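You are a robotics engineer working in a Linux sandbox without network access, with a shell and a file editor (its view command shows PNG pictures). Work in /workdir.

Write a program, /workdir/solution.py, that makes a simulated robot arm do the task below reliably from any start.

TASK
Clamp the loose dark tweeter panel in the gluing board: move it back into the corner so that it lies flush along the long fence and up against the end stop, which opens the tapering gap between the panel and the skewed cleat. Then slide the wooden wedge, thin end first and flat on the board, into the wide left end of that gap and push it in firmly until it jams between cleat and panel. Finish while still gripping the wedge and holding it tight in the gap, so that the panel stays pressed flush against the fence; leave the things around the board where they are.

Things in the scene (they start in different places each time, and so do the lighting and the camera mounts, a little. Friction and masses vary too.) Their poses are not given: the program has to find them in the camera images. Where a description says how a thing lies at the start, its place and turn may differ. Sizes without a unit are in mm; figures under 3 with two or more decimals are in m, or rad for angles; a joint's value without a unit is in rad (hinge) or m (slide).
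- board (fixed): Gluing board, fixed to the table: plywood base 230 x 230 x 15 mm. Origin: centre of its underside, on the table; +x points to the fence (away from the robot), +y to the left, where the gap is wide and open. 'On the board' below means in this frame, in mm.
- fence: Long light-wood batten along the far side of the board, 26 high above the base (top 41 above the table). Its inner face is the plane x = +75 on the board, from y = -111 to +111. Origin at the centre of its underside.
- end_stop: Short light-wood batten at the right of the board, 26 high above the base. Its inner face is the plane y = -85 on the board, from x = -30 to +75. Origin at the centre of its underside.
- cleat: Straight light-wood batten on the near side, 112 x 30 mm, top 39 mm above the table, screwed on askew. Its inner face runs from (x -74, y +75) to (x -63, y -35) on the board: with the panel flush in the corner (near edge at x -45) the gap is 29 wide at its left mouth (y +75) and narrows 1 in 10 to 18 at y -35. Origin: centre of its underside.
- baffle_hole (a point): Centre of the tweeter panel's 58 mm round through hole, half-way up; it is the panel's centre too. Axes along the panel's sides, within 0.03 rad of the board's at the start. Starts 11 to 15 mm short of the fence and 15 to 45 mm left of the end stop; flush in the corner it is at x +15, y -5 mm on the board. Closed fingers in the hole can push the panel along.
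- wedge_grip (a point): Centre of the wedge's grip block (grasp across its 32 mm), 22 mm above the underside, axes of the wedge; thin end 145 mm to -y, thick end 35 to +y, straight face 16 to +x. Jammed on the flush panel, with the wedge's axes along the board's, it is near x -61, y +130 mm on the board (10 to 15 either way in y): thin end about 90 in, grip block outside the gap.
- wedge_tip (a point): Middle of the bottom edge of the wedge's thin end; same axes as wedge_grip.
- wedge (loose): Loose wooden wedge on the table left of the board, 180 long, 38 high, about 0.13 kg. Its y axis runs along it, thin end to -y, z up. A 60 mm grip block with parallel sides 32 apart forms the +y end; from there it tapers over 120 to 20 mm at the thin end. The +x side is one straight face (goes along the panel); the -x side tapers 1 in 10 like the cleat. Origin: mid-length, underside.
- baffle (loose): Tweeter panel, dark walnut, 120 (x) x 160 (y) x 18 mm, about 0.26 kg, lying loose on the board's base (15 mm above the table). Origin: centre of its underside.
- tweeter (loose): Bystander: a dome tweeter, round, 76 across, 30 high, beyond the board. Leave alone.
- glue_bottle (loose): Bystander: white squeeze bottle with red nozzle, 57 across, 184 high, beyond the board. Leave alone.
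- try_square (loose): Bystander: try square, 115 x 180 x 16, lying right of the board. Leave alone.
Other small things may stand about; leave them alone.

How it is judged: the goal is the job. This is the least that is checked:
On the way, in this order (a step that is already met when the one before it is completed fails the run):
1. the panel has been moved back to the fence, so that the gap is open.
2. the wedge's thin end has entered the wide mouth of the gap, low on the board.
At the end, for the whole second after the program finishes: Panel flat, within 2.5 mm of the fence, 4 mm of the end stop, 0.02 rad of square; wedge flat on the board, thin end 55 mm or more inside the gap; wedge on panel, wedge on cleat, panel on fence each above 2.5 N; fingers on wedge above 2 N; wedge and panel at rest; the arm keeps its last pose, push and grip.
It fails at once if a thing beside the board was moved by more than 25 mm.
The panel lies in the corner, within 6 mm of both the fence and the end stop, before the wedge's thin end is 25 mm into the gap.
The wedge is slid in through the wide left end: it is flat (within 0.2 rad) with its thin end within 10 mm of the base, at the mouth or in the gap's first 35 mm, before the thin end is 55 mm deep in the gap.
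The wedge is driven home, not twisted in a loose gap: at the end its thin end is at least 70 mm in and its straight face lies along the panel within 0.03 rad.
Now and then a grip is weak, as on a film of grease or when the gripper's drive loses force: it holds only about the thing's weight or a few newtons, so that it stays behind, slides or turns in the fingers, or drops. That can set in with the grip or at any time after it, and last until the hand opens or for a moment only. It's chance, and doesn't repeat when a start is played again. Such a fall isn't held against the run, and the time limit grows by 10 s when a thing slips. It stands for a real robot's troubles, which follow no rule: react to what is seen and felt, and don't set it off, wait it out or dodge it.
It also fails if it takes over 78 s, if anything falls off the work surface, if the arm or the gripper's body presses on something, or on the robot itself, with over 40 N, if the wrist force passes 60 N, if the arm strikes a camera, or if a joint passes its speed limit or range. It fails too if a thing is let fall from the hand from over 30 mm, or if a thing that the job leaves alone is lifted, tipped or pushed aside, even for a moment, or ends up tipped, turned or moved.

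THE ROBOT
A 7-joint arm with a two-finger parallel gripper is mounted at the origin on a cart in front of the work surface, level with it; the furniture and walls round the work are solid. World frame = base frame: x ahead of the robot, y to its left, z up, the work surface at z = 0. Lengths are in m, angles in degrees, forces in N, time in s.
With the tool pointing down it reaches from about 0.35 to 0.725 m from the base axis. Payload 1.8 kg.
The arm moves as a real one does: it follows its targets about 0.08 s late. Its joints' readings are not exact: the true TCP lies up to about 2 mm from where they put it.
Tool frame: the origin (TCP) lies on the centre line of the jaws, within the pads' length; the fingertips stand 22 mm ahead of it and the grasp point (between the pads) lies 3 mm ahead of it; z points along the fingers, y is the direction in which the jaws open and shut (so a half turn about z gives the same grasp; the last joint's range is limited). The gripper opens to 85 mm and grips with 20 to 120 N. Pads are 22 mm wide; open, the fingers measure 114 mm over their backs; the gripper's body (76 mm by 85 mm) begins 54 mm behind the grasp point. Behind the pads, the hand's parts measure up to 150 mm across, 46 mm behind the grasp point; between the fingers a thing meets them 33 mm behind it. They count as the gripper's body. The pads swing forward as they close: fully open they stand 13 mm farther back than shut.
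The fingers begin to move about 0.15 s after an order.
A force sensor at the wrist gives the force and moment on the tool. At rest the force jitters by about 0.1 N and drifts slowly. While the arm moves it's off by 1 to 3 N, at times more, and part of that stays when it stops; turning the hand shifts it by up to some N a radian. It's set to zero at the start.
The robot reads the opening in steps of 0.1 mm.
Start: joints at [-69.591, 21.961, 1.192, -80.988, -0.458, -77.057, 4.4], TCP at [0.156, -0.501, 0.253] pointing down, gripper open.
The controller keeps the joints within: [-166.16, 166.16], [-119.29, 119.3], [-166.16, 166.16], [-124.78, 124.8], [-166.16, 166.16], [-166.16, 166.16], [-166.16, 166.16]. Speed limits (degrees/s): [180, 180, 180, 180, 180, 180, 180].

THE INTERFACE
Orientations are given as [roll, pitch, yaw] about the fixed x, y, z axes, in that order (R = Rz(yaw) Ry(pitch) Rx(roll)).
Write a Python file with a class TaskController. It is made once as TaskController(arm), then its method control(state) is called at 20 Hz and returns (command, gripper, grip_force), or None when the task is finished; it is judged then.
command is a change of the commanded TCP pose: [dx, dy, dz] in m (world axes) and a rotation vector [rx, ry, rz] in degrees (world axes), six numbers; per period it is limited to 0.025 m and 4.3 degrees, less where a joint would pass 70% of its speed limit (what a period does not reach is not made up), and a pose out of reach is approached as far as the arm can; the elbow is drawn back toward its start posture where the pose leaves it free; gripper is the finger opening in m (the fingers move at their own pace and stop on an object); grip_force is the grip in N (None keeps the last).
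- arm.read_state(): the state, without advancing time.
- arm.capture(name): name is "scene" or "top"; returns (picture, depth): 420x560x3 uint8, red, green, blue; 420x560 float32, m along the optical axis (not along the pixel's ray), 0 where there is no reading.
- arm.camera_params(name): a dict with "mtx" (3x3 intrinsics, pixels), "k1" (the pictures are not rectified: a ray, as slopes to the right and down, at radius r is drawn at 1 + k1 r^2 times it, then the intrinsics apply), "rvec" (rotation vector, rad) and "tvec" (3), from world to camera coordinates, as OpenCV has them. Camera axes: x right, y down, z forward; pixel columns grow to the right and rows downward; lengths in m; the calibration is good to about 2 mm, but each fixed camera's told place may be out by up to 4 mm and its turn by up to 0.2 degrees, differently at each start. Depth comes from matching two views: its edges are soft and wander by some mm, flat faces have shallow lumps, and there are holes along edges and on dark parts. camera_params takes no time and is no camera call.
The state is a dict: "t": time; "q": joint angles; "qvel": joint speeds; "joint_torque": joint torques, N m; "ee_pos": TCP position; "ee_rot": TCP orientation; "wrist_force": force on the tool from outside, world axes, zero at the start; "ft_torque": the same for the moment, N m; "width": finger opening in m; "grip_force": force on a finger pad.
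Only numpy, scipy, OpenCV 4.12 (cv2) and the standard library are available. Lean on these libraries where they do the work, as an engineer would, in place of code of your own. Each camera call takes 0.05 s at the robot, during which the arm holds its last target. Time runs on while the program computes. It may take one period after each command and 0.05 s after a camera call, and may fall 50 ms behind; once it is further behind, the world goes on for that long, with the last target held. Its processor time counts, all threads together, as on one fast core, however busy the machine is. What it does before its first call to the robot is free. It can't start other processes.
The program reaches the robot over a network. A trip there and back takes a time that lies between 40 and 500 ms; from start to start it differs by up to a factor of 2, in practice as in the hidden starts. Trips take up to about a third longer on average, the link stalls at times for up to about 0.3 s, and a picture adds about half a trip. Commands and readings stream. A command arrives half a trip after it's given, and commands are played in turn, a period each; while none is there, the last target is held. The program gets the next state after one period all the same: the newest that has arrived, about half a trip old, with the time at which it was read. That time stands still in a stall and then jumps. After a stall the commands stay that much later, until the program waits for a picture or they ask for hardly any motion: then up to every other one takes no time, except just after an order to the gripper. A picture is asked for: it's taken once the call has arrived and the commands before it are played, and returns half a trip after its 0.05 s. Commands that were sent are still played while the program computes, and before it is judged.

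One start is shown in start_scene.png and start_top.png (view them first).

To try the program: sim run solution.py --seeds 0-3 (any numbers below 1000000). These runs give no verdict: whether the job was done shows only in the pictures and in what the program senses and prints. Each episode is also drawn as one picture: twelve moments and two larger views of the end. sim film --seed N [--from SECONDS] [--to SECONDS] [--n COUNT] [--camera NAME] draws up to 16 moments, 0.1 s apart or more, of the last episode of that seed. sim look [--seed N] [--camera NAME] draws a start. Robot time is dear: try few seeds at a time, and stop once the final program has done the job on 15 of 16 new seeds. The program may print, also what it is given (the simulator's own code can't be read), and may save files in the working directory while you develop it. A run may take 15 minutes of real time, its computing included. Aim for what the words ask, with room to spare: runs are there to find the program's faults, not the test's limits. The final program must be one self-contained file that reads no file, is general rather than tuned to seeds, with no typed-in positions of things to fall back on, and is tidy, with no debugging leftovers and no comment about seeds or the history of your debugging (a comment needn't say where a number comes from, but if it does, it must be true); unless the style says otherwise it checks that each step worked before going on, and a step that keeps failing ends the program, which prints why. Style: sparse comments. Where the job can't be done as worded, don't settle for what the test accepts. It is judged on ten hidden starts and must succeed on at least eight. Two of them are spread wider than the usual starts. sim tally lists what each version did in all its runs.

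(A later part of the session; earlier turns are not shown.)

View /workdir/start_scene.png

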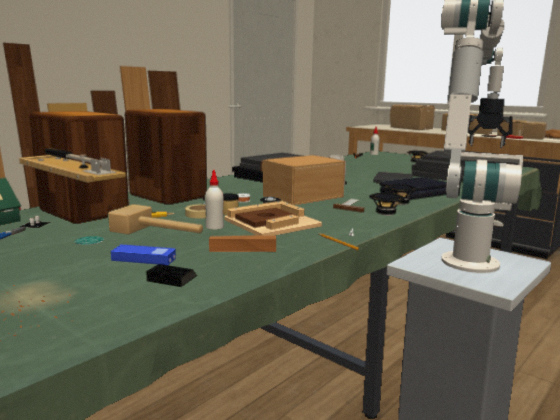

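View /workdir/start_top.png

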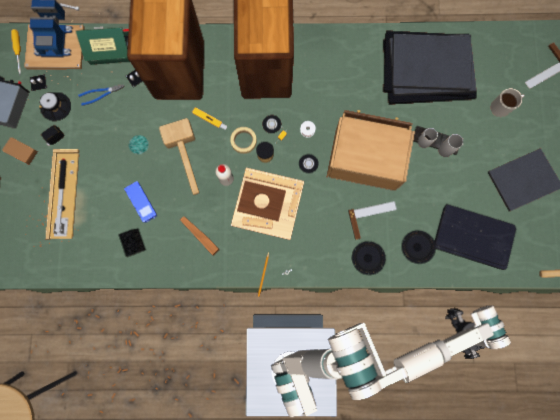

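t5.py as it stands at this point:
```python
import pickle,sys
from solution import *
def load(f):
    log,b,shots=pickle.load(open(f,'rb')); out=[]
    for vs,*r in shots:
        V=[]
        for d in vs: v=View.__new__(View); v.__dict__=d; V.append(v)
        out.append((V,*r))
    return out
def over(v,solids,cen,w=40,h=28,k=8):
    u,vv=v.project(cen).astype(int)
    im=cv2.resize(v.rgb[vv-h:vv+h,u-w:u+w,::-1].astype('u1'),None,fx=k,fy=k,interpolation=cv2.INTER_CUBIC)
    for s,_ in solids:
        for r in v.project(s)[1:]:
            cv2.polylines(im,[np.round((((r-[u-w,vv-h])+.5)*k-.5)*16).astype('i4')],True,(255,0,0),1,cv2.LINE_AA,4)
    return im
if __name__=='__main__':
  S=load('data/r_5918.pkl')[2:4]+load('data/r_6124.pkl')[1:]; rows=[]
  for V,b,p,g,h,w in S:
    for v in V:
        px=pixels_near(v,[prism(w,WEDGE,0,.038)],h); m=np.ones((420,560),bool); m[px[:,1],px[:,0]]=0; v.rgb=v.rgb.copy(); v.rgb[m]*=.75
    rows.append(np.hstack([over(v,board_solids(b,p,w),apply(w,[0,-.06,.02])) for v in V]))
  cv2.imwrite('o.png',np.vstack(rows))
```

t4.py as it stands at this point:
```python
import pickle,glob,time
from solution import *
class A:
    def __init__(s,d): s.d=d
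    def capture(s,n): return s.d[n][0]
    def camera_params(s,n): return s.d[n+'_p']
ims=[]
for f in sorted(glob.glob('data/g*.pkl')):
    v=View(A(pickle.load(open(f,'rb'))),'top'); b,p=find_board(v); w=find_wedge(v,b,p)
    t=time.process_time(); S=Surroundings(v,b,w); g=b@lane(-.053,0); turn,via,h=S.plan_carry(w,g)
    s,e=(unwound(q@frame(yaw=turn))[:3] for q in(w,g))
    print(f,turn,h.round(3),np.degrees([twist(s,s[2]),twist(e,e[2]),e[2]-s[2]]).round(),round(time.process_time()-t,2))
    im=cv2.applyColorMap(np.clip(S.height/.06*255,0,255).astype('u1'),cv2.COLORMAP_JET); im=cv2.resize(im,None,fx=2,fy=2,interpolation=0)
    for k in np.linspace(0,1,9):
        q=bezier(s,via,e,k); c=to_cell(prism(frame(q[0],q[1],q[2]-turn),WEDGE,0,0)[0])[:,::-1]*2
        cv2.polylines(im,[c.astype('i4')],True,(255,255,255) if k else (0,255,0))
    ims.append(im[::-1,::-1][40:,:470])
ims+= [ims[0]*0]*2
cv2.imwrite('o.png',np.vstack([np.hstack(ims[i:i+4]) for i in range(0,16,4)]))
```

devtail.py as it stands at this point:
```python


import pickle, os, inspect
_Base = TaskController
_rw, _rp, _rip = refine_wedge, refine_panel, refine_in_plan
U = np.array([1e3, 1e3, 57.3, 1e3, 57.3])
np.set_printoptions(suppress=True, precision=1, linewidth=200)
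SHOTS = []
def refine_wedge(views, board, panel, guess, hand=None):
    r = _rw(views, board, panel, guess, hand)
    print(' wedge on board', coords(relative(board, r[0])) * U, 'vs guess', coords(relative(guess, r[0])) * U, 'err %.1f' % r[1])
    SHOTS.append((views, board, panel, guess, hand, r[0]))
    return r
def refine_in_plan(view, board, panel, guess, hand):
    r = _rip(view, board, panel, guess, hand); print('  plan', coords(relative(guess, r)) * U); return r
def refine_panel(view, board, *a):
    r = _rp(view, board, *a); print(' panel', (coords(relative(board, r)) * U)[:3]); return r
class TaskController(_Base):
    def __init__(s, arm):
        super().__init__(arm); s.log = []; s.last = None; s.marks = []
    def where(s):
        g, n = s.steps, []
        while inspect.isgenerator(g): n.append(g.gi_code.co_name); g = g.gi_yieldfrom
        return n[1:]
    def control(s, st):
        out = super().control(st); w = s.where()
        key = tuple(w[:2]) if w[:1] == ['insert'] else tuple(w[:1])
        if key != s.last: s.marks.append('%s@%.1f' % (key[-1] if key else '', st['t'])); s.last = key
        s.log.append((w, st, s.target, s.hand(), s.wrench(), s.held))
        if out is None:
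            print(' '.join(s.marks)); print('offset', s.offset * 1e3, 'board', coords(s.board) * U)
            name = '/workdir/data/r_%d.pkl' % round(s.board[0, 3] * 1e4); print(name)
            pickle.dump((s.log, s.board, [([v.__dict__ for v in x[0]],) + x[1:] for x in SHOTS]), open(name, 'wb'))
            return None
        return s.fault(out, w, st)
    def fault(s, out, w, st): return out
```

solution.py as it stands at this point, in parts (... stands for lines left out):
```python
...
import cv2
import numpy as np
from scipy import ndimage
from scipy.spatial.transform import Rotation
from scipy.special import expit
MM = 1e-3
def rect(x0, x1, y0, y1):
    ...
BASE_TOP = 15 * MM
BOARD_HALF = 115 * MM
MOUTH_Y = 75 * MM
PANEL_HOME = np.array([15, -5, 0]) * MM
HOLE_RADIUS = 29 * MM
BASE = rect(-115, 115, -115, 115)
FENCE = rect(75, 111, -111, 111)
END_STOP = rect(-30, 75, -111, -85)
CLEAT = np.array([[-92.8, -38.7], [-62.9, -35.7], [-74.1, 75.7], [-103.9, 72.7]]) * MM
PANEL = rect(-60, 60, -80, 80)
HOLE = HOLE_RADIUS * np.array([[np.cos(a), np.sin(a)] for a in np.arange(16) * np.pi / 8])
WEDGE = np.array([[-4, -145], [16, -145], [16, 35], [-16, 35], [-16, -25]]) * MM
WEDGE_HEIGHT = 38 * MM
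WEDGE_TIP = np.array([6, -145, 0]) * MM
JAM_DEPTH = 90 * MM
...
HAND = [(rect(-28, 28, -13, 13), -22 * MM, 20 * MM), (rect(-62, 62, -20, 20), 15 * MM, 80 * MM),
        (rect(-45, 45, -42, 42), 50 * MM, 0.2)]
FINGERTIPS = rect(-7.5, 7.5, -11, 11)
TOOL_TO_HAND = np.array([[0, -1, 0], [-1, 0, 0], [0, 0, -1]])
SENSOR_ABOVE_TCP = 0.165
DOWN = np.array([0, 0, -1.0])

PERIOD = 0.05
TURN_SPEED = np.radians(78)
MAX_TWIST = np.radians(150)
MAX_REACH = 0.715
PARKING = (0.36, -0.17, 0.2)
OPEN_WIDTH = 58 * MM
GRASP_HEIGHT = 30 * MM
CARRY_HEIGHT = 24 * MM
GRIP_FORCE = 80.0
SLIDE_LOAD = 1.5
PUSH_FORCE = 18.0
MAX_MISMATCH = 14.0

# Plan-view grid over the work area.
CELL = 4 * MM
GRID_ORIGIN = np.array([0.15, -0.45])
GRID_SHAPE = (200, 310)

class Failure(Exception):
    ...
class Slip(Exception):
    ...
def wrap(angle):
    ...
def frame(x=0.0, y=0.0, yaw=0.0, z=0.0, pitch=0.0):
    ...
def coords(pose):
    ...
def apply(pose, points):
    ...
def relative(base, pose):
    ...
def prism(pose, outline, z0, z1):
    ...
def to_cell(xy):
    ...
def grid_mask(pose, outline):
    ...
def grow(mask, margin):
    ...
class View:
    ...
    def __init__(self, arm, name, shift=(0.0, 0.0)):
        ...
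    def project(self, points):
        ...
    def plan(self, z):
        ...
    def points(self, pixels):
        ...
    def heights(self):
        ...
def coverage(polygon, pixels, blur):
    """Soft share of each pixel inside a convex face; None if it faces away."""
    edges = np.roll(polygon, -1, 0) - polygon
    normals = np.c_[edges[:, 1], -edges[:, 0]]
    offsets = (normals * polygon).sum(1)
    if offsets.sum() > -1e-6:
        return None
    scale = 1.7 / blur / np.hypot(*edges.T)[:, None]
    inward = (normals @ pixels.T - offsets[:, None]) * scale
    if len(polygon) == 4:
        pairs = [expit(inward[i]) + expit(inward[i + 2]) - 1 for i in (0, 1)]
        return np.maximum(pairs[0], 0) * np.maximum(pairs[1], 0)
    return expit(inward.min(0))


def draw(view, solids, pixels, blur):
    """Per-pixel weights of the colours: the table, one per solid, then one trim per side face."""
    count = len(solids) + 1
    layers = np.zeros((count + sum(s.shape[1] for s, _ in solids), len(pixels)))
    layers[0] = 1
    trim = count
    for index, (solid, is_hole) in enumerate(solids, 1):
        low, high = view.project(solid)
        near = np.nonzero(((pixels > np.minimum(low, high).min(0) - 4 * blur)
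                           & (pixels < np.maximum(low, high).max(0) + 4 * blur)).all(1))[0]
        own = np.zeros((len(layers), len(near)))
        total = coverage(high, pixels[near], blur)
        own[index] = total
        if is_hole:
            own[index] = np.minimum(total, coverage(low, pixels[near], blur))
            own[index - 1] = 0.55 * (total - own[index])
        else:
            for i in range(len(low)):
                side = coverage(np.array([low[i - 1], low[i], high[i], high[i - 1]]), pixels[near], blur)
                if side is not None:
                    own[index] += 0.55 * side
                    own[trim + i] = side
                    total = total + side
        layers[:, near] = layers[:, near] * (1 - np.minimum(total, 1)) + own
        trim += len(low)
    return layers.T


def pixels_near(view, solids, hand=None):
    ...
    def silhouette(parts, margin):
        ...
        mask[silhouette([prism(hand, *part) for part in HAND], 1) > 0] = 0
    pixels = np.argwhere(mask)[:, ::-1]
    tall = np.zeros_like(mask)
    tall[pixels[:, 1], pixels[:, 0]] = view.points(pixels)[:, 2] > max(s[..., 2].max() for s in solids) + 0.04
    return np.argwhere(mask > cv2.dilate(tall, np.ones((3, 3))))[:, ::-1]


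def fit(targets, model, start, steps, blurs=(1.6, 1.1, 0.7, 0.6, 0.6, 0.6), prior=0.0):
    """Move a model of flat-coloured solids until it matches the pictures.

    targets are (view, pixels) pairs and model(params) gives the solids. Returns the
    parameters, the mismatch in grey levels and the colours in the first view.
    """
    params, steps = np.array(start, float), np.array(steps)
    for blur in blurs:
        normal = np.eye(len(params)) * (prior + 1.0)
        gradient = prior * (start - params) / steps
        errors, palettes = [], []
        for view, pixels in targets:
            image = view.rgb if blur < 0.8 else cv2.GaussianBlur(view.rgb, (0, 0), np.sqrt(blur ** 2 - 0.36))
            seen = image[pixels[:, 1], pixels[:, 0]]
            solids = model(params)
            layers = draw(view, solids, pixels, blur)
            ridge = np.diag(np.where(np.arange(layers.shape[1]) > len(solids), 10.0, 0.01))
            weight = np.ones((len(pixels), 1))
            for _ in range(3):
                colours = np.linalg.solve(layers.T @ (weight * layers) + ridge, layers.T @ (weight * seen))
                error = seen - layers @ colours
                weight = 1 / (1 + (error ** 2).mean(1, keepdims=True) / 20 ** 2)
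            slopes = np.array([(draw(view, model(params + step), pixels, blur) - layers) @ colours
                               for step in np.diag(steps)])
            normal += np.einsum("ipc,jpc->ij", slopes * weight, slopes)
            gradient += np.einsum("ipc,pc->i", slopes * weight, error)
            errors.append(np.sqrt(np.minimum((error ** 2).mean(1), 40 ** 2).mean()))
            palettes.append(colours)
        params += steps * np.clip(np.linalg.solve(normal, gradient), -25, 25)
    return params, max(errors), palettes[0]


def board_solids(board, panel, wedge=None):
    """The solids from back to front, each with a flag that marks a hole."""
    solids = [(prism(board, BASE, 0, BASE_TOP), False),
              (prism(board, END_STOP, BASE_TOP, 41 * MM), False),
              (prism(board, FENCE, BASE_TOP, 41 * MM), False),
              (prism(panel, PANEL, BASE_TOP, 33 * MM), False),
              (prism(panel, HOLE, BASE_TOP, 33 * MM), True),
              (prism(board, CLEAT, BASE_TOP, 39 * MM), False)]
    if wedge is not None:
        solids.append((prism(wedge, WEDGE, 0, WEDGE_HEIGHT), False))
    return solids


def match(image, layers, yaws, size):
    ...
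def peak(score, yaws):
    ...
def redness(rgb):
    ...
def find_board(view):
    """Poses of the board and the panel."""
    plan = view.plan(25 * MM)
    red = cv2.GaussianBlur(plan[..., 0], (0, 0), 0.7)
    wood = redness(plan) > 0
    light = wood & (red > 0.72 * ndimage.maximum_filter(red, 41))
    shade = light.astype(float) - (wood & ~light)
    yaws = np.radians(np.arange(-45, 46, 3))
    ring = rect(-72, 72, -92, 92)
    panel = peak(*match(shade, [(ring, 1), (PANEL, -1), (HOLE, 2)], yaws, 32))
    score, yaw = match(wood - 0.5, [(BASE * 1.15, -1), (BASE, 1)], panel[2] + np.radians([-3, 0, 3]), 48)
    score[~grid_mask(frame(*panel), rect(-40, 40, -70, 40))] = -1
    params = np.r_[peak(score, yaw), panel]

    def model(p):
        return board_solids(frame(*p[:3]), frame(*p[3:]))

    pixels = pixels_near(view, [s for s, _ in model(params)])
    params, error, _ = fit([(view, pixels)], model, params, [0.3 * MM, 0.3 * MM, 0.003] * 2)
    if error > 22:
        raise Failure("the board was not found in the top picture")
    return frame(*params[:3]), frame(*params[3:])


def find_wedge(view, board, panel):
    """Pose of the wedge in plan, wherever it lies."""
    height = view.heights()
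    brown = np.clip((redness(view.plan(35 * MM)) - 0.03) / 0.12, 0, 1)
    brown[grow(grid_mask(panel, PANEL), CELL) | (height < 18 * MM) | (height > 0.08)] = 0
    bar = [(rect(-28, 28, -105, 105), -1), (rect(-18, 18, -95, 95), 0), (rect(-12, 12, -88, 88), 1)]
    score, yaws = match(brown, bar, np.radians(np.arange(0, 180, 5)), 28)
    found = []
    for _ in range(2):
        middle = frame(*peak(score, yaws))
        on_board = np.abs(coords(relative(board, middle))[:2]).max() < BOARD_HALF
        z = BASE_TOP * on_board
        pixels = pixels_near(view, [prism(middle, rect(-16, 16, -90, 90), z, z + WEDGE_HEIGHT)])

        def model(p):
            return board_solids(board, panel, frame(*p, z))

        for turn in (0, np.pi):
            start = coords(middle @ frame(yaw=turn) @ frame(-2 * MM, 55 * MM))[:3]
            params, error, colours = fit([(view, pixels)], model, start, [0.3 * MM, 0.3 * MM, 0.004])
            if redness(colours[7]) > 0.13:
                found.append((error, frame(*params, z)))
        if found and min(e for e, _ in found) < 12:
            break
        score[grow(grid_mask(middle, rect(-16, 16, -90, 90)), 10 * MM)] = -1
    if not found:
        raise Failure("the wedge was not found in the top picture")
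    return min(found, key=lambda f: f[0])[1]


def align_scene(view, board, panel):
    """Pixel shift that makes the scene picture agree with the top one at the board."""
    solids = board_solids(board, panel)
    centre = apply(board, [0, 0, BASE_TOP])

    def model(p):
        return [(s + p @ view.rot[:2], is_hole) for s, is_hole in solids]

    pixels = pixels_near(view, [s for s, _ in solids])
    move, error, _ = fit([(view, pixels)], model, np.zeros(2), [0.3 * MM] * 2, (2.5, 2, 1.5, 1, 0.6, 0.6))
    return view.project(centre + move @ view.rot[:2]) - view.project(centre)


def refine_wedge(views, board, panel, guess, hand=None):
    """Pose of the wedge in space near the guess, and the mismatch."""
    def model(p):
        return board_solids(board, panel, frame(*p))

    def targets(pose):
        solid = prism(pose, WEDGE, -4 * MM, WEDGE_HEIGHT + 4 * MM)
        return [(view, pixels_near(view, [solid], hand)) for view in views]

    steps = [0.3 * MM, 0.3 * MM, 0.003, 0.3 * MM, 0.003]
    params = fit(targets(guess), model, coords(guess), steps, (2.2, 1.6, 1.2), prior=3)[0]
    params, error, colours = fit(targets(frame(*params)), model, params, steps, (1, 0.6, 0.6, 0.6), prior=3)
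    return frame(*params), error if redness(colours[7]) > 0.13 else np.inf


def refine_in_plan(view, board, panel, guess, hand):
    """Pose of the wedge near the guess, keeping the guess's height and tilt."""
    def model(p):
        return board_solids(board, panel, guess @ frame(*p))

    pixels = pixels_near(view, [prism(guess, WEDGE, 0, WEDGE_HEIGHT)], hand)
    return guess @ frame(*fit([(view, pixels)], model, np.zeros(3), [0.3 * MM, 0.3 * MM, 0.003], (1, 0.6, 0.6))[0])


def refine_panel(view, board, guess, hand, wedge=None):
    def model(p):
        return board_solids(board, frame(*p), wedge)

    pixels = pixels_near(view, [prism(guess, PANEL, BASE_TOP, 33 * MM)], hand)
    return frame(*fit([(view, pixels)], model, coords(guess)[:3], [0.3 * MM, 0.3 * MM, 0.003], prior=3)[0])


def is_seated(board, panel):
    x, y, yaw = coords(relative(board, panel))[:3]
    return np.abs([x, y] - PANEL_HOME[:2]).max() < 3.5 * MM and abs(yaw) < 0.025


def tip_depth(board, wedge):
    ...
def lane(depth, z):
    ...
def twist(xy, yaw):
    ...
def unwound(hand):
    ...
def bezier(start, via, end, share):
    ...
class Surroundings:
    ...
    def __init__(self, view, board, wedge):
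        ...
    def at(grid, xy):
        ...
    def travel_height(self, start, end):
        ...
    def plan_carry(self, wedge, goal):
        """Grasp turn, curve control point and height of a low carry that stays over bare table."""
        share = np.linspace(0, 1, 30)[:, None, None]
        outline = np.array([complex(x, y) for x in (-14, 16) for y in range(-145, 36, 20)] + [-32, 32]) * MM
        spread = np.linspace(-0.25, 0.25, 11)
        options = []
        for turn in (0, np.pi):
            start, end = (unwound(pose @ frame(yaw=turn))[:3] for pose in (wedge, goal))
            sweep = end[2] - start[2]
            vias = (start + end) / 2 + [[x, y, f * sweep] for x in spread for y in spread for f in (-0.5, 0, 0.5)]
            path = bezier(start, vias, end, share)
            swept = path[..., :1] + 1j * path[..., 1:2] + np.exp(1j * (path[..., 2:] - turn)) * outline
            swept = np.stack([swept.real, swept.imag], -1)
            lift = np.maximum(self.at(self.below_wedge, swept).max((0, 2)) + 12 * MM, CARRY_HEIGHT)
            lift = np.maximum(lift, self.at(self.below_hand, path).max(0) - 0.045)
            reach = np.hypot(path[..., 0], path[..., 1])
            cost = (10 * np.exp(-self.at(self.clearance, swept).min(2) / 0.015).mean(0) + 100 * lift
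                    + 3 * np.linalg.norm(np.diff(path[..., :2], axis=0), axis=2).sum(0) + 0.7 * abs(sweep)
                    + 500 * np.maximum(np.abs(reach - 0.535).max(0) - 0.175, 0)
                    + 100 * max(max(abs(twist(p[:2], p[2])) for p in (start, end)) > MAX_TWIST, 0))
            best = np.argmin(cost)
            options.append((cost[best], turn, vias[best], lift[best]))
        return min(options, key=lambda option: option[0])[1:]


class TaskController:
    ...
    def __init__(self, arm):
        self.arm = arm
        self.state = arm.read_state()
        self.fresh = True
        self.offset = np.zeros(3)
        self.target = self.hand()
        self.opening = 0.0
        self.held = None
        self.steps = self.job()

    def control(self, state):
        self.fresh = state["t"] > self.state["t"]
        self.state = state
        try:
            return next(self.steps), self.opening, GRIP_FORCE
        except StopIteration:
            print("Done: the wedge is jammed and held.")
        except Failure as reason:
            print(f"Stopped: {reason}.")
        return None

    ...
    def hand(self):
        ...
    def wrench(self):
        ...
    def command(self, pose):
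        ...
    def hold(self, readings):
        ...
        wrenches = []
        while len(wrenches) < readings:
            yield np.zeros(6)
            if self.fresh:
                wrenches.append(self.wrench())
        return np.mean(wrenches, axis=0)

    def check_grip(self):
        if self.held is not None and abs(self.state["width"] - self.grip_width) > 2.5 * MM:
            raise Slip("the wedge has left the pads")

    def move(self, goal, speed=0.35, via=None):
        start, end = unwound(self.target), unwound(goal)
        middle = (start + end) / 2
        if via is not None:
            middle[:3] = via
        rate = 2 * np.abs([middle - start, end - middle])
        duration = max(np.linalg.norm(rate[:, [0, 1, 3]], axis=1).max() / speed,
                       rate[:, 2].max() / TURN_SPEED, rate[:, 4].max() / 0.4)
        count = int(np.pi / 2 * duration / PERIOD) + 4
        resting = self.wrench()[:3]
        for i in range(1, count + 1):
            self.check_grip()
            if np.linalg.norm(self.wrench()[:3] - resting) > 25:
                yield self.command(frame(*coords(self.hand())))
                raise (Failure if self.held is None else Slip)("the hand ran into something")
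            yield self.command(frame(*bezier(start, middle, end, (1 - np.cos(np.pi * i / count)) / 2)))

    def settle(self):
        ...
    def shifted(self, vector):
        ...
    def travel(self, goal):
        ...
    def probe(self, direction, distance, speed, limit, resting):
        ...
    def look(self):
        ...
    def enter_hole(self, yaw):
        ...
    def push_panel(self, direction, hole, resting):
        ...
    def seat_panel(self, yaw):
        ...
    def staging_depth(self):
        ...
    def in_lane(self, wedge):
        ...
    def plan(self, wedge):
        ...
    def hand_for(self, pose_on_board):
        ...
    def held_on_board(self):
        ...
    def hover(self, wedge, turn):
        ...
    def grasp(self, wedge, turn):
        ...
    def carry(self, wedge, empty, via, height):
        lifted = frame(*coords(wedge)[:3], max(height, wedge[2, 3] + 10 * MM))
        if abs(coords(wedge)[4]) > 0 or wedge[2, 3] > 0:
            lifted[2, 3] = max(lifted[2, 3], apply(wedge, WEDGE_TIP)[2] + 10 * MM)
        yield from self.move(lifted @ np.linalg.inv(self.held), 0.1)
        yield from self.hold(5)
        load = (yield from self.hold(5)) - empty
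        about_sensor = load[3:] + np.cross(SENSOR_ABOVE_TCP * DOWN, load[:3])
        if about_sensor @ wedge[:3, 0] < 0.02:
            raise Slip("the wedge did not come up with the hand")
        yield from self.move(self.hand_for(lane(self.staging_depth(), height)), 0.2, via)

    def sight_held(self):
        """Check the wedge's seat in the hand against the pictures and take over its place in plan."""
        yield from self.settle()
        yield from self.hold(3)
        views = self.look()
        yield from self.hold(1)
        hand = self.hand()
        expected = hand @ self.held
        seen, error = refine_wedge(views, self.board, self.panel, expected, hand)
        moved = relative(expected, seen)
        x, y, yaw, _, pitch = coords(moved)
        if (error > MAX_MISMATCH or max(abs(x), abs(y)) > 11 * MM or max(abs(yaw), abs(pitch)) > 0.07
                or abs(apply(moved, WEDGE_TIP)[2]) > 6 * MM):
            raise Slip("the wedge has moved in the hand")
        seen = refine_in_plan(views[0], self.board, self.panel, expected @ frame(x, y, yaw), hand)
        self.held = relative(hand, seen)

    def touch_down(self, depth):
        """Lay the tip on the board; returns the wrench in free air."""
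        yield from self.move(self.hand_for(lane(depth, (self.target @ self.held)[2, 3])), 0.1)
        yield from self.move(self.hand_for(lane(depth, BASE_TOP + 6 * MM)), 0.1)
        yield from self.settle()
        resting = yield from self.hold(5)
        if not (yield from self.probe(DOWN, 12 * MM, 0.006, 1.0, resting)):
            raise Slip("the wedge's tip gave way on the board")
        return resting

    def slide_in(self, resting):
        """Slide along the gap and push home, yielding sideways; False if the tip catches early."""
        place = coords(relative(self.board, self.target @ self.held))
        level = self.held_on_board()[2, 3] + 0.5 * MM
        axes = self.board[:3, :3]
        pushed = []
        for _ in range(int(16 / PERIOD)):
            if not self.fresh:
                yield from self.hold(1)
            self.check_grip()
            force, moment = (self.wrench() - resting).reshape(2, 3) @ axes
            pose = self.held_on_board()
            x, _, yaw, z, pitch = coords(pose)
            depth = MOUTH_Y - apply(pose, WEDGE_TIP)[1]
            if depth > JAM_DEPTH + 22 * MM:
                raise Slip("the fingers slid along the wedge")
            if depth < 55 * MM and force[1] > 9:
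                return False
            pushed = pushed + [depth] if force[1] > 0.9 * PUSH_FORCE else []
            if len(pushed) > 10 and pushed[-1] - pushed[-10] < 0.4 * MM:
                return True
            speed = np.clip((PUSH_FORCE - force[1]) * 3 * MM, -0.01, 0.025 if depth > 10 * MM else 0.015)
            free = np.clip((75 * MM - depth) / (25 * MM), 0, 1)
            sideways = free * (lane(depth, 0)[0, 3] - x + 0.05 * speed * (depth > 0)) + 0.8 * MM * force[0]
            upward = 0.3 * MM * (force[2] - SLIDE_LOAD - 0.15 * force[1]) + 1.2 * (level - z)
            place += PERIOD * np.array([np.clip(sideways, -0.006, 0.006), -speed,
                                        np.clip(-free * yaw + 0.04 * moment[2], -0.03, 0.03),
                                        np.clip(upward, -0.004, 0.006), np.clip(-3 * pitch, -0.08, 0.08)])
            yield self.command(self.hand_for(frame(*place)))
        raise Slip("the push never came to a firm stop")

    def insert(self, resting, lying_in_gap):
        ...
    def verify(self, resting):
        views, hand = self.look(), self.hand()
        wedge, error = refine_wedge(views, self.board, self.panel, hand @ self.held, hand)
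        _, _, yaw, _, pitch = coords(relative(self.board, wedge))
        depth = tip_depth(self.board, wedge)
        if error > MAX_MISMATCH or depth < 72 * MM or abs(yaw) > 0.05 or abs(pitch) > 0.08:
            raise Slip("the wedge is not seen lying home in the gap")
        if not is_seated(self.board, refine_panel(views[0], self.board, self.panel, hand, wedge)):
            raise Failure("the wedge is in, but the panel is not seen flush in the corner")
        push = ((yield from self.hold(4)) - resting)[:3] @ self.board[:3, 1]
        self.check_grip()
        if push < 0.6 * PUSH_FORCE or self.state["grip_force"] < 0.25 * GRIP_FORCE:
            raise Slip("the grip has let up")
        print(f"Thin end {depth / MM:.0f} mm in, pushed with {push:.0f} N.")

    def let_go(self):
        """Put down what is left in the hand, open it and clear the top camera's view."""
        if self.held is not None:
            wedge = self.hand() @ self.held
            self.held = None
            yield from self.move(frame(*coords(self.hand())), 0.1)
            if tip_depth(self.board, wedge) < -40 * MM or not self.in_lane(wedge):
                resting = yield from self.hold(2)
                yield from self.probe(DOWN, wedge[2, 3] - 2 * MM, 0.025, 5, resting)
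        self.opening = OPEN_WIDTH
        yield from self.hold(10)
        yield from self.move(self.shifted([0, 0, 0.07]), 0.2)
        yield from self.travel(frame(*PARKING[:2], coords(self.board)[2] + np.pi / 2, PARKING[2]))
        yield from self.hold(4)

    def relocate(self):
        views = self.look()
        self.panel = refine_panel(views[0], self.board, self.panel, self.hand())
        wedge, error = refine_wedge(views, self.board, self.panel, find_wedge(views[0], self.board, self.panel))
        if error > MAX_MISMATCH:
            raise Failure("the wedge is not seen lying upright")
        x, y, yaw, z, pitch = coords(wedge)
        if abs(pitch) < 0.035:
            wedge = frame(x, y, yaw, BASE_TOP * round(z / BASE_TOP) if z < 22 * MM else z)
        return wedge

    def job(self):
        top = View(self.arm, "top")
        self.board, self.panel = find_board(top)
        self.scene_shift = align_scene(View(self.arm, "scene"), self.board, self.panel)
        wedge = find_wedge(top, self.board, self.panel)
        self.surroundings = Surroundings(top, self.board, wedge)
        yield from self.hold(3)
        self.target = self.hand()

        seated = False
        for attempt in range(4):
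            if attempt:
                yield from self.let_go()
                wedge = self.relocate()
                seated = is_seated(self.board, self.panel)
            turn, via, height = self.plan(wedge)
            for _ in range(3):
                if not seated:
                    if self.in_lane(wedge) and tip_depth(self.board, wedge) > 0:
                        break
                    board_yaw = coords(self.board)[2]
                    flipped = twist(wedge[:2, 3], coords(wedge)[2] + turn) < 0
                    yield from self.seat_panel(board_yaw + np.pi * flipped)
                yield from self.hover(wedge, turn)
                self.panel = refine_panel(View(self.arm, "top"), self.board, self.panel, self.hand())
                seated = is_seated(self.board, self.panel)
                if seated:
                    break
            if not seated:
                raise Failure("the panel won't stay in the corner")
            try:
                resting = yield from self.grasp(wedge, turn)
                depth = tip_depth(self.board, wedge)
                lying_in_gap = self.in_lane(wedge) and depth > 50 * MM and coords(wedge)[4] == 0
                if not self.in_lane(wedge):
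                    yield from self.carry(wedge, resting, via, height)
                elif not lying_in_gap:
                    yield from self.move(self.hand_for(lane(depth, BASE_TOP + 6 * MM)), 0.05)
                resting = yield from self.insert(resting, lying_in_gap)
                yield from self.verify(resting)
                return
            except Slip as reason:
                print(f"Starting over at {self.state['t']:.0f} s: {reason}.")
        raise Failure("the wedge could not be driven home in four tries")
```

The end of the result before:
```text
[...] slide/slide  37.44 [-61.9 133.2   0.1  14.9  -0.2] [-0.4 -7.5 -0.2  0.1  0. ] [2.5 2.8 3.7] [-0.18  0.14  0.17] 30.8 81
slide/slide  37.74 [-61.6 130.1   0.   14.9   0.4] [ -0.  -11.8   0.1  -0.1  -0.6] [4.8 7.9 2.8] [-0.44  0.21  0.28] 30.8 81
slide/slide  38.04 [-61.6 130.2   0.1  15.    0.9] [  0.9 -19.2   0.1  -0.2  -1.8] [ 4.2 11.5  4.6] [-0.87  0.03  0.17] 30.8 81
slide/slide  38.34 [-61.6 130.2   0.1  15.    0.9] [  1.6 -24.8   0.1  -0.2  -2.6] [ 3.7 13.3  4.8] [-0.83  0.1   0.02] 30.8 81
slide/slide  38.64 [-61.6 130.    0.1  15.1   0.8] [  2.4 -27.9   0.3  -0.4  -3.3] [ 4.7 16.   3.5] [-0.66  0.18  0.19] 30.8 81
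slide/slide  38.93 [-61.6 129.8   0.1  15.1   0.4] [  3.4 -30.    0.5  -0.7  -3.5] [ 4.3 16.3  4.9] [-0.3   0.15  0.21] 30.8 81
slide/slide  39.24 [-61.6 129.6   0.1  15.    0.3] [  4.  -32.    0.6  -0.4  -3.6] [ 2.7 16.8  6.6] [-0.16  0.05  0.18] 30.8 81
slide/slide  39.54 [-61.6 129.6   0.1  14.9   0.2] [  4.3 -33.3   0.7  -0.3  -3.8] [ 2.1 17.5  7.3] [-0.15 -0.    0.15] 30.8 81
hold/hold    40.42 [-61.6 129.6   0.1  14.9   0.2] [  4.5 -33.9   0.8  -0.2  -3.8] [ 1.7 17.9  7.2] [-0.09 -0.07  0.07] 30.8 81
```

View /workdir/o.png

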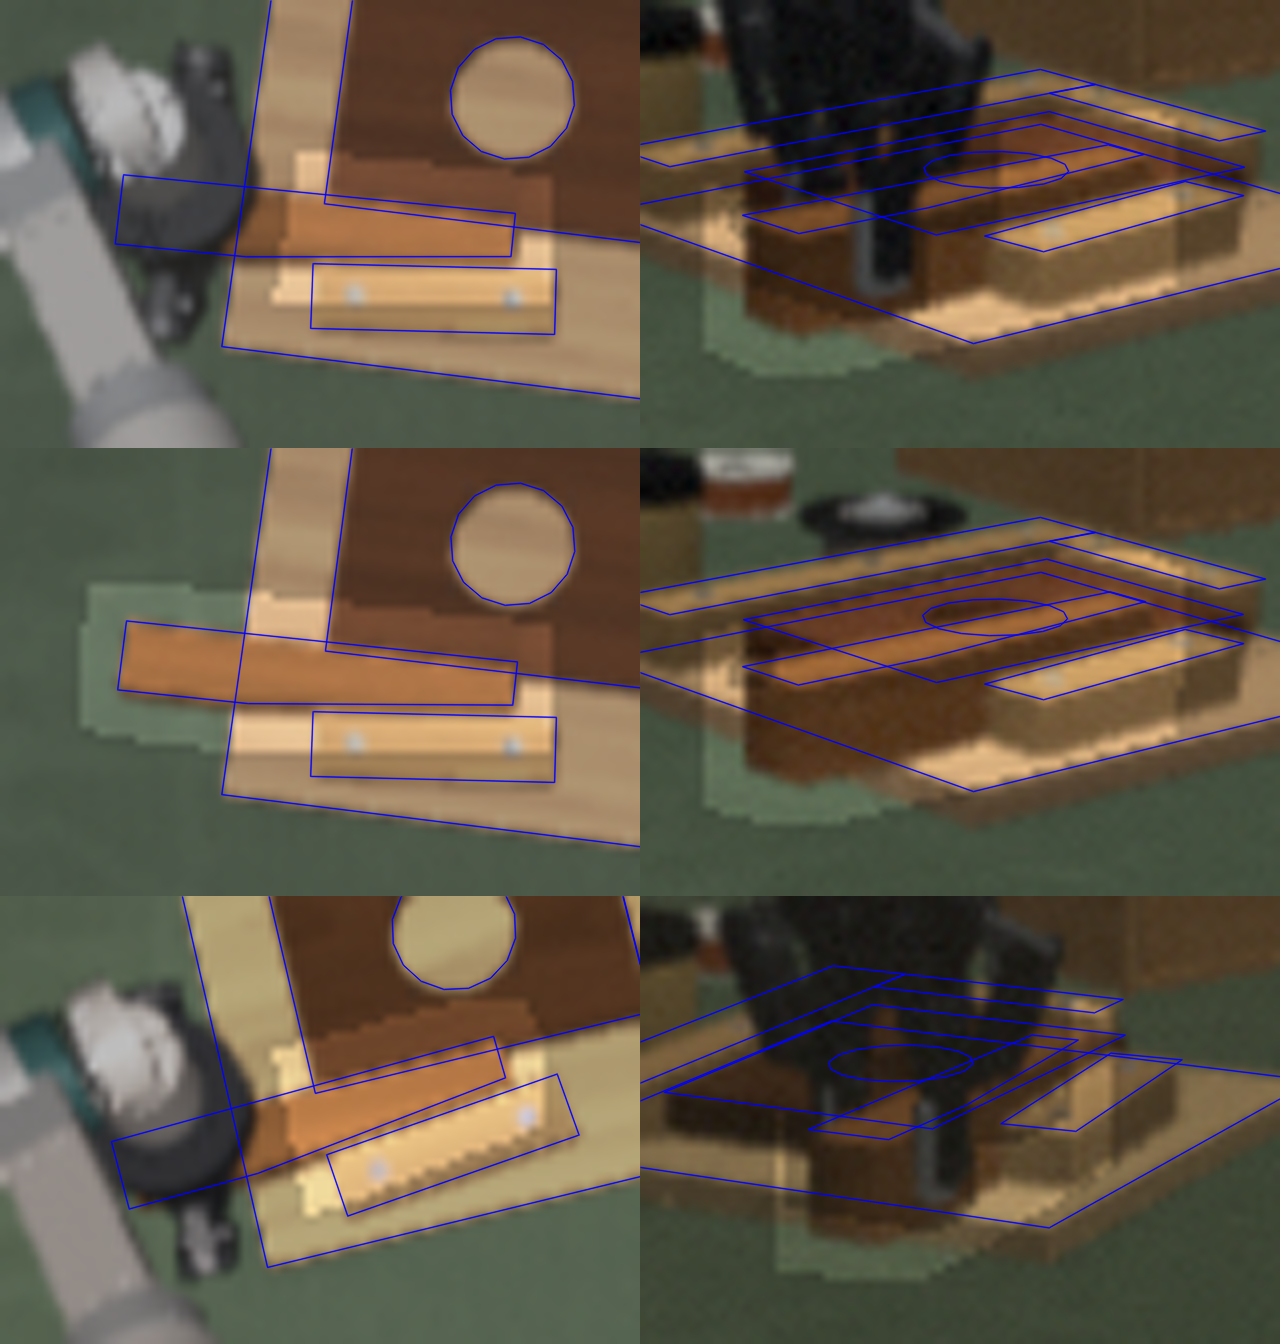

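```bash
cd /workdir; python3 - <<'E'
s=open('solution.py').read()
old=s[s.index("def board_solids"):s.index("def match")]
new='''def board_solids(board, panel):
    """The solids from back to front, each with a flag that marks a hole."""
    return [(prism(board, BASE, 0, BASE_TOP), False),
            (prism(board, END_STOP, BASE_TOP, 41 * MM), False),
            (prism(board, FENCE, BASE_TOP, 41 * MM), False),
            (prism(panel, PANEL, BASE_TOP, 33 * MM), False),
            (prism(panel, HOLE, BASE_TOP, 33 * MM), True),
            (prism(board, CLEAT, BASE_TOP, 39 * MM), False)]


def fit_wedge(views, board, panel, guess, hand, free, **options):
    """Fit the wedge's first `free` coordinates; the mismatch is infinite unless it is brown."""
    solids = board_solids(board, panel)
    behind_cleat = apply(relative(board, guess), WEDGE_TIP)[0] > -78 * MM
    layer = len(solids) - int(behind_cleat)
    start = coords(guess)

    def model(p):
        wedge = prism(frame(*p, *start[free:]), WEDGE, 0, WEDGE_HEIGHT)
        return solids[:layer] + [(wedge, False)] + solids[layer:]

    around = prism(guess, WEDGE, -4 * MM, WEDGE_HEIGHT + 4 * MM)
    targets = [(view, pixels_near(view, [around], hand)) for view in views]
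    params, error, colours = fit(targets, model, start[:free], FIT_STEPS[:free], **options)
    return frame(*params, *start[free:]), error if redness(colours[layer + 1]) > 0.13 else np.inf


'''
s=s.replace(old,new)
old=s[s.index("    found = []\n"):s.index("def align_scene")]
new='''    best, least = None, np.inf
    for _ in range(3):
        middle = frame(*peak(score, yaws))
        on_board = np.abs(coords(relative(board, middle))[:2]).max() < BOARD_HALF
        for turn in (0, np.pi):
            guess = middle @ frame(yaw=turn) @ frame(-2 * MM, 55 * MM, 0, BASE_TOP * on_board)
            wedge, error = fit_wedge([view], board, panel, guess, None, 3)
            if error < least:
                best, least = wedge, error
        if least < MAX_MISMATCH:
            return best
        score[grow(grid_mask(middle, rect(-16, 16, -90, 90)), 10 * MM)] = -1
    raise Failure("the wedge was not found in the top picture")


'''
s=s.replace(old,new)
old=s[s.index("def refine_wedge"):s.index("def is_seated")]
new='''def refine_wedge(views, board, panel, guess, hand=None):
    """Pose of the wedge in space near the guess, and the mismatch."""
    closer, _ = fit_wedge(views, board, panel, guess, hand, 5, blurs=(2.2, 1.6, 1.2))
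    return fit_wedge(views, board, panel, closer, hand, 5, blurs=(1, 0.6, 0.6, 0.6))


def refine_panel(view, board, guess, hand, wedge=None):
    beside = [] if wedge is None else [(prism(wedge, WEDGE, 0, WEDGE_HEIGHT), False)]
    pixels = pixels_near(view, [prism(guess, PANEL, BASE_TOP, 33 * MM)], hand)
    params, _, _ = fit([(view, pixels)], lambda p: board_solids(board, frame(*p)) + beside,
                       coords(guess)[:3], FIT_STEPS[:3])
    return frame(*params)


'''
s=s.replace(old,new)
s=s.replace("0.6, 0.6, 0.6), prior=0.0):","0.6, 0.6, 0.6)):").replace("""        normal = np.eye(len(params)) * (prior + 1.0)
        gradient = prior * (start - params) / steps
""","""        normal, gradient = 4 * np.eye(len(params)), np.zeros(len(params))
""")
s=s.replace("[0.3 * MM, 0.3 * MM, 0.003] * 2","FIT_STEPS[:3] * 2").replace("[0.3 * MM] * 2","FIT_STEPS[:2]")
s=s.replace("MAX_MISMATCH = 14.0","MAX_MISMATCH = 20.0\nFIT_STEPS = [0.3 * MM, 0.3 * MM, 0.003, 0.3 * MM, 0.003]")
s=s.replace("seen = refine_in_plan(views[0], self.board, self.panel, expected @ frame(x, y, yaw), hand)","seen, _ = fit_wedge(views[:1], self.board, self.panel, expected @ frame(x, y, yaw), hand, 3)")
open('solution.py','w').write(s)
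d=open('devtail.py').read()
d=d.replace("_rw, _rp, _rip = refine_wedge, refine_panel, refine_in_plan","_rw, _rp = refine_wedge, refine_panel")
d=d[:d.index("def refine_in_plan")]+d[d.index("def refine_panel"):]
open('devtail.py','w').write(d)
E
cat > t6.py <<'E'
from t5 import *
import glob
np.set_printoptions(suppress=True,precision=1,linewidth=200); U=np.array([1e3,1e3,57.3,1e3,57.3])
for f in sorted(glob.glob('data/r_*')):
  for V,b,p,g,h,w in load(f):
    w,e=refine_wedge(V,b,p,g,h); w3,e3=fit_wedge(V[:1],b,p,g,h,3)
    print(f,h is not None,coords(relative(b,w))*U,'%.1f'%e,(coords(relative(b,w3))*U)[:3],'%.1f'%e3,'| wrong:',end='')
    for d in (frame(0,-.025),frame(0,.03),frame(.04,0),frame(0,0,.3)):
        w2,e2=refine_wedge(V,b,p,g@d,h); print(' %.1f(%.0f)'%(e2,1e3*np.linalg.norm(apply(relative(w,w2),WEDGE_TIP)-WEDGE_TIP)),end='')
    print()
E
OMP_NUM_THREADS=1 python3 t6.py; OMP_NUM_THREADS=1 python3 t4.py
```

```text
data/r_5766.pkl True [-68.8 274.6   0.8  27.2   0.2] 4.8 [-67.7 275.    0.4] 4.7 | wrong: 5.6(1) 9.5(13) inf(80) inf(58)
data/r_5766.pkl True [-60.  128.9  -0.4  18.2  -0.2] 7.5 [-58.6 129.3  -0.9] 7.3 | wrong: 7.7(1) 9.8(8) 16.7(64) 17.9(60)
data/r_5918.pkl False [-172.4  363.2   35.9   -0.2    0.1] 4.7 [-172.8  364.7   35.7] 3.5 | wrong: 4.6(0) 4.9(0) inf(43) 9.6(13)
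data/r_5918.pkl True [-67.1 273.    0.1  25.5   0.5] 7.3 [-66.9 273.5   0. ] 4.3 | wrong: 6.1(1) 11.6(18) inf(56) inf(48)
data/r_5918.pkl True [-59.2 128.6  -0.9  17.4   0.7] 7.9 [-58.5 129.2  -1.3] 6.4 | wrong: 7.9(0) 10.4(17) 17.5(34) 19.9(36)
data/r_5918.pkl False [-60.  128.9  -0.4  16.4   0.3] 7.3 [-59.7 129.2  -0.5] 5.8 | wrong: 7.5(0) 9.7(12) inf(43) 19.5(28)
data/r_5918.pkl True [-59.6 128.6  -0.7  17.5   0.8] 8.3 [-58.6 129.2  -1.3] 5.5 | wrong: 8.2(0) 11.1(21) 18.8(42) 19.3(42)
data/r_5918.pkl False [-60.  128.6  -0.3  15.7  -0. ] 7.4 [-59.7 129.   -0.4] 5.9 | wrong: 7.4(0) 9.9(12) inf(43) 19.4(28)
data/r_5918.pkl True [-59.3 128.4  -1.   17.    0.5] 8.2 [-58.7 128.8  -1.2] 5.6 | wrong: 8.1(0) 10.9(22) 18.8(42) 19.3(42)
data/r_6124.pkl True [-70.2 271.6   1.4  26.1   0.5] 5.6 [-70.1 270.8   1.4] 5.4 | wrong: 5.5(2) 9.4(14) inf(68) inf(62)
data/r_6124.pkl True [-60.1 130.   -0.7  16.8   0.5] 7.7 [-60.  129.7  -0.6] 7.6 | wrong: 8.8(4) 9.1(6) 18.9(48) 21.4(44)
data/g00.pkl 3.141592653589793 0.024 [ -5. -44.  30.] 0.06
data/g01.pkl 0 0.024 [120. 132. -25.] 0.05
data/g02.pkl 3.141592653589793 0.024 [ 80. -64. 154.] 0.05
data/g03.pkl 3.141592653589793 0.024 [-29. -65.  35.] 0.05
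data/g04.pkl 0 0.024 [ 67. 114. -51.] 0.05
data/g05.pkl 0 0.024 [130. 121.   2.] 0.05
data/g06.pkl 0 0.024 [   8.  120. -108.] 0.05
data/g07.pkl 3.141592653589793 0.024 [-53. -53.  -9.] 0.05
data/g08.pkl 3.141592653589793 0.024 [-108.  -59.  -59.] 0.05
data/g09.pkl 0 0.024 [  -6.  132. -151.] 0.06
data/g10.pkl 0 0.024 [ -51.  121. -185.] 0.05
data/g11.pkl 0 0.024 [108. 132. -36.] 0.05
data/g12.pkl 0 0.024 [ 85. 114. -41.] 0.06
data/g13.pkl 3.141592653589793 0.024 [ 55. -43.  90.] 0.05
```

```bash
cd /workdir; python3 - <<'E'
s=open('solution.py').read()
def R(a,b):
    global s
    assert a in s,a
    s=s.replace(a,b)
R("MAX_MISMATCH = 20.0","MAX_MISMATCH = 15.0")
R("OPEN_WIDTH = 58","OPEN_WIDTH = 54")
R('''convex face; None if it faces away."""''','''convex face that is turned to the camera."""''')
R("""> -1e-6:
        return None""","""> -1e-6:
        return 0.0""")
R("""                if side is not None:
                    own[index] += 0.55 * side
                    own[trim + i] = side
                    total = total + side
""","""                own[index] += SIDE_SHADE * side
                own[trim + i] = side
                total = total + side
""")
R("= 0.55 * (total","= SIDE_SHADE * (total")
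R("MAX_MISMATCH = 15.0","SIDE_SHADE = 0.55\nMAX_MISMATCH = 15.0")
R("""    params, steps = np.array(start, float), np.array(steps)
""","""    params, steps = np.array(start, float), np.array(steps)
    targets = [(view, pixels) for view, pixels in targets if len(pixels) > 40]
    if not targets:
        raise Failure("the cameras' view is blocked")
""")
R("+ 100 * max(max(abs(twist(p[:2], p[2])) for p in (start, end)) > MAX_TWIST, 0))","+ 300 * max(*(abs(twist(p[:2], p[2])) - MAX_TWIST for p in (start, end)), 0))")
R("""            self.check_grip()
            if np.linalg.norm(self.wrench()""","""            self.check_grip(0.3 * GRIP_FORCE)
            if np.linalg.norm(self.wrench()""")
R("""    def check_grip(self):
        if self.held is not None and abs(self.state["width"] - self.grip_width) > 2.5 * MM:
            raise Slip("the wedge has left the pads")
""","""    def check_grip(self, least_force=0.0):
        if self.held is None:
            return
        if abs(self.state["width"] - self.grip_width) > 2.5 * MM:
            raise Slip("the grip block has left the pads")
        if self.state["grip_force"] < least_force:
            raise Slip("the grip has lost its force")
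""")
R("""        self.check_grip()
        if push < 0.6 * PUSH_FORCE or self.state["grip_force"] < 0.25 * GRIP_FORCE:
            raise Slip("the grip has let up")""","""        self.check_grip(0.3 * GRIP_FORCE)
        if push < 0.6 * PUSH_FORCE:
            raise Slip("the push has let up")""")
R("""        _, _, yaw, _, pitch = coords(relative(self.board, wedge))""","""        _, _, yaw, z, pitch = coords(relative(self.board, wedge))""")
R("""        if error > MAX_MISMATCH or depth < 72 * MM or abs(yaw) > 0.05 or abs(pitch) > 0.08:""","""        if error > MAX_MISMATCH or depth < 75 * MM or max(abs(yaw), abs(pitch)) > 0.05 or z > BASE_TOP + 7 * MM:""")
R("""            raise Slip("the wedge's tip gave way on the board")
""","""            raise Slip("the wedge's tip gave way on the board")
        if self.held_on_board()[2, 3] > BASE_TOP + 3 * MM:
            raise Slip("the wedge hangs tip down")
""")
R("level = self.held_on_board()[2, 3] + 0.5 * MM","level = np.clip(self.held_on_board()[2, 3] + 0.5 * MM, BASE_TOP - 3 * MM, BASE_TOP + 2 * MM)")
old=s[s.index("        if self.held is not None:\n            wedge = self.hand()"):s.index("    def relocate")]
R(old,'''        if self.held is not None:
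            wedge, self.held = self.hand() @ self.held, None
            yield from self.move(frame(*coords(self.hand())), 0.1)
            over_board = self.in_lane(wedge) and tip_depth(self.board, wedge) > MOUTH_Y - BOARD_HALF
            if self.state["width"] > 15 * MM:
                resting = yield from self.hold(3)
                yield from self.probe(DOWN, wedge[2, 3] - BASE_TOP * over_board - 1 * MM, 0.025, 5, resting)
        self.opening = OPEN_WIDTH
        yield from self.hold(9)
        yield from self.move(self.shifted([0, 0, 0.07]), 0.2)
        x, y, yaw = coords(self.target)[:3]
        swing = np.arctan2(PARKING[1], PARKING[0]) - np.arctan2(y, x)
        yield from self.travel(frame(*PARKING[:2], yaw + swing, PARKING[2]))
        yield from self.hold(2)

''')
R("PARKING = (0.36, -0.17, 0.2)","PARKING = (0.38, -0.12, 0.2)")
R("""        if abs(coords(wedge)[4]) > 0 or wedge[2, 3] > 0:
            lifted[2, 3] = max(lifted[2, 3], apply(wedge, WEDGE_TIP)[2] + 10 * MM)
""","")
R("lifted = frame(*coords(wedge)[:3], max(height, wedge[2, 3] + 10 * MM))","lifted = frame(*coords(wedge)[:3], max(height, wedge[2, 3] + 10 * MM, apply(wedge, WEDGE_TIP)[2] + 5 * MM))")
R("lying_in_gap = self.in_lane(wedge) and depth > 50 * MM and coords(wedge)[4] == 0","lying_in_gap = self.in_lane(wedge) and depth > (50 if coords(wedge)[4] == 0 else 70) * MM")
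R("self.held = None\n        self.steps","self.held = None\n        self.grip_width = 0.0\n        self.steps")
open('solution.py','w').write(s)
E
cat > faults.py <<'E'


_Dev = TaskController
class TaskController(_Dev):
    active = False; done = False; n = 0
    def control(s, st):
        if s.active: st = dict(st, width=s.grip_width, grip_force=80.)
        return super().control(st)
    def fault(s, out, w, st):
        if not s.done and s.held is not None:
            d = (MOUTH_Y - apply(s.held_on_board(), WEDGE_TIP)[1]) * 1e3
            if 'carry' in w: s.n += 1
            if {'carry': s.n > 45, 'mouth': 'slide_in' in w and d > 15, 'jam': 'slide_in' in w and (s.target @ s.held - s.hand() @ s.held)[:3, 3] @ s.board[:3, 1] < -.02}[MODE]:
                s.active = s.done = True; print('FAULT', st['t'], d)
        if s.active and s.opening > 0: s.active = False
        return (out[0], 0.0335, out[2]) if s.active else out
E
for m in carry mouth jam; do (cat solution.py devtail.py faults.py; echo "MODE='$m'") > dev_$m.py; done
sim run dev_carry.py --seeds 12; sim run dev_mouth.py --seeds 11; sim run dev_jam.py --seeds 15
```

```text
seed 12: ran (62.01 s, 2.33 s of it while the program computed)
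  peaks (forces smoothed over 0.04 s; joint_speed as a share of its limit): {'wrist_N': 19.41, 'joint_speed': 0.3}
  printed:
     panel [14.  -5.4 -0.2]
    FAULT 26.4083 -356.41200651412936
     wedge on board [-80.7 303.8   3.6  40.    7.4] vs guess [-14.6  29.4   3.4  16.    7.4] err 22.0
    Starting over at 32 s: the wedge has moved in the hand.
     panel [13.9 -5.4 -0.2]
     wedge on board [-68.8 310.7  -1.3   0.1   0.1] vs guess [-0.1 -0.9  0.1  0.1  0.1] err 7.4
     panel [13.9 -5.4 -0.2]
     wedge on board [-68.5 274.7   1.1  25.    0.3] vs guess [-2.8  0.6  0.9  0.9  0.3] err 6.0
     wedge on board [-59.7 128.5  -0.6  16.9   0.5] vs guess [ 0.8 -1.2 -0.8  0.9  0.4] err 10.1
     panel [15.7 -5.4 -0.1]
    Thin end 92 mm in, pushed with 18 N.
    Done: the wedge is jammed and held.
    hold@0.0 seat_panel@1.4 hover@18.4 grasp@21.7 carry@24.1 sight_held@31.5 let_go@32.1 hover@37.3 grasp@41.6 carry@44.2 sight_held@48.1 touch_down@48.8 slide_in@52.3 verify@59.8 @60.6
    offset [-2.9 -4.7  0. ] board [585.4  66.1 -11.1   0.    0. ]
    /workdir/data/r_5854.pkl
seed 12 drawn, picture: /workdir/pics/film_21_12.png
1 run
seed 11: ran (59.15 s, 2.29 s of it while the program computed)
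  peaks (forces smoothed over 0.04 s; joint_speed as a share of its limit): {'wrist_N': 18.93, 'joint_speed': 0.53}
  printed:
     panel [16.  -5.2  0.1]
     wedge on board [-67.9 270.5   0.7  23.8   0.1] vs guess [-2.9 -4.2  0.7  1.1  0.1] err 8.2
    FAULT 32.8583 15.807245158203628
    Starting over at 37 s: the fingers slid along the wedge.
     panel [16.  -5.2  0.2]
     wedge on board [-63.6 199.4  -1.1   4.6  -7.3] vs guess [-0.9 -2.5 -1.1  4.6 -7.3] err 6.8
     panel [16.  -5.2  0.2]
     wedge on board [-68.6 202.6   1.9  22.9   1. ] vs guess [-3.8  0.8  1.8  1.9  0.9] err 8.3
     wedge on board [-61.2 129.8   0.3  16.7   0.8] vs guess [-0.2  0.2  0.   1.1  0.6] err 10.0
     panel [16.  -5.2  0.1]
    Thin end 90 mm in, pushed with 18 N.
    Done: the wedge is jammed and held.
    hold@0.0 seat_panel@1.3 hover@17.9 grasp@21.0 carry@23.4 sight_held@27.0 touch_down@27.5 slide_in@30.9 let_go@36.7 hover@40.1 grasp@44.7 move@47.3 sight_held@47.9 touch_down@48.6 slide_in@50.9 verify@57.0 @57.8
    offset [ 3.1 -0.9  0. ] board [615.4  43.   -1.3   0.    0. ]
    /workdir/data/r_6154.pkl
seed 11 drawn, picture: /workdir/pics/film_22_11.png
1 run
seed 15: ran (66.73 s, 3.07 s of it while the program computed)
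  peaks (forces smoothed over 0.04 s; joint_speed as a share of its limit): {'wrist_N': 24.77, 'joint_speed': 0.56}
  printed:
     panel [13.5 -5.  -0. ]
    Starting over at 25 s: the grip has lost its force.
     panel [13.5 -5.  -0. ]
     wedge on board [-106.7  360.9  -90.3    1.     0.1] vs guess [ 0.5 -0.9 -0.   1.   0.1] err 5.9
     panel [13.5 -5.  -0. ]
     wedge on board [-70.3 279.2  -0.2  25.3   0.7] vs guess [-2.   3.1 -0.3  0.7  0.6] err 5.5
    FAULT 51.125 90.16154361286104
    Starting over at 51 s: the fingers slid along the wedge.
     panel [15.4 -5.   0.3]
     wedge on board [-60.1 129.4  -0.3  17.3   0.9] vs guess [-0.3 -0.3  0.2  2.3  0.9] err 7.0
     panel [15.4 -5.1  0.3]
     wedge on board [-60.9 129.4   0.1  19.2   1.7] vs guess [-3.2  0.5 -0.3  3.   1.6] err 8.8
     panel [15.3 -5.1  0.1]
    Thin end 90 mm in, pushed with 17 N.
    Done: the wedge is jammed and held.
    hold@0.0 seat_panel@1.3 hover@18.6 grasp@22.1 carry@24.7 let_go@24.9 hover@29.4 grasp@33.9 carry@36.5 sight_held@41.4 touch_down@42.2 slide_in@45.5 let_go@51.5 hover@54.8 grasp@59.6 slide_in@62.0 verify@64.6 @65.4
    offset [-3.6 -4.   0. ] board [550.7  64.5 -15.7   0.    0. ]
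    /workdir/data/r_5507.pkl
seed 15 drawn, picture: /workdir/pics/film_23_15.png
1 run
```

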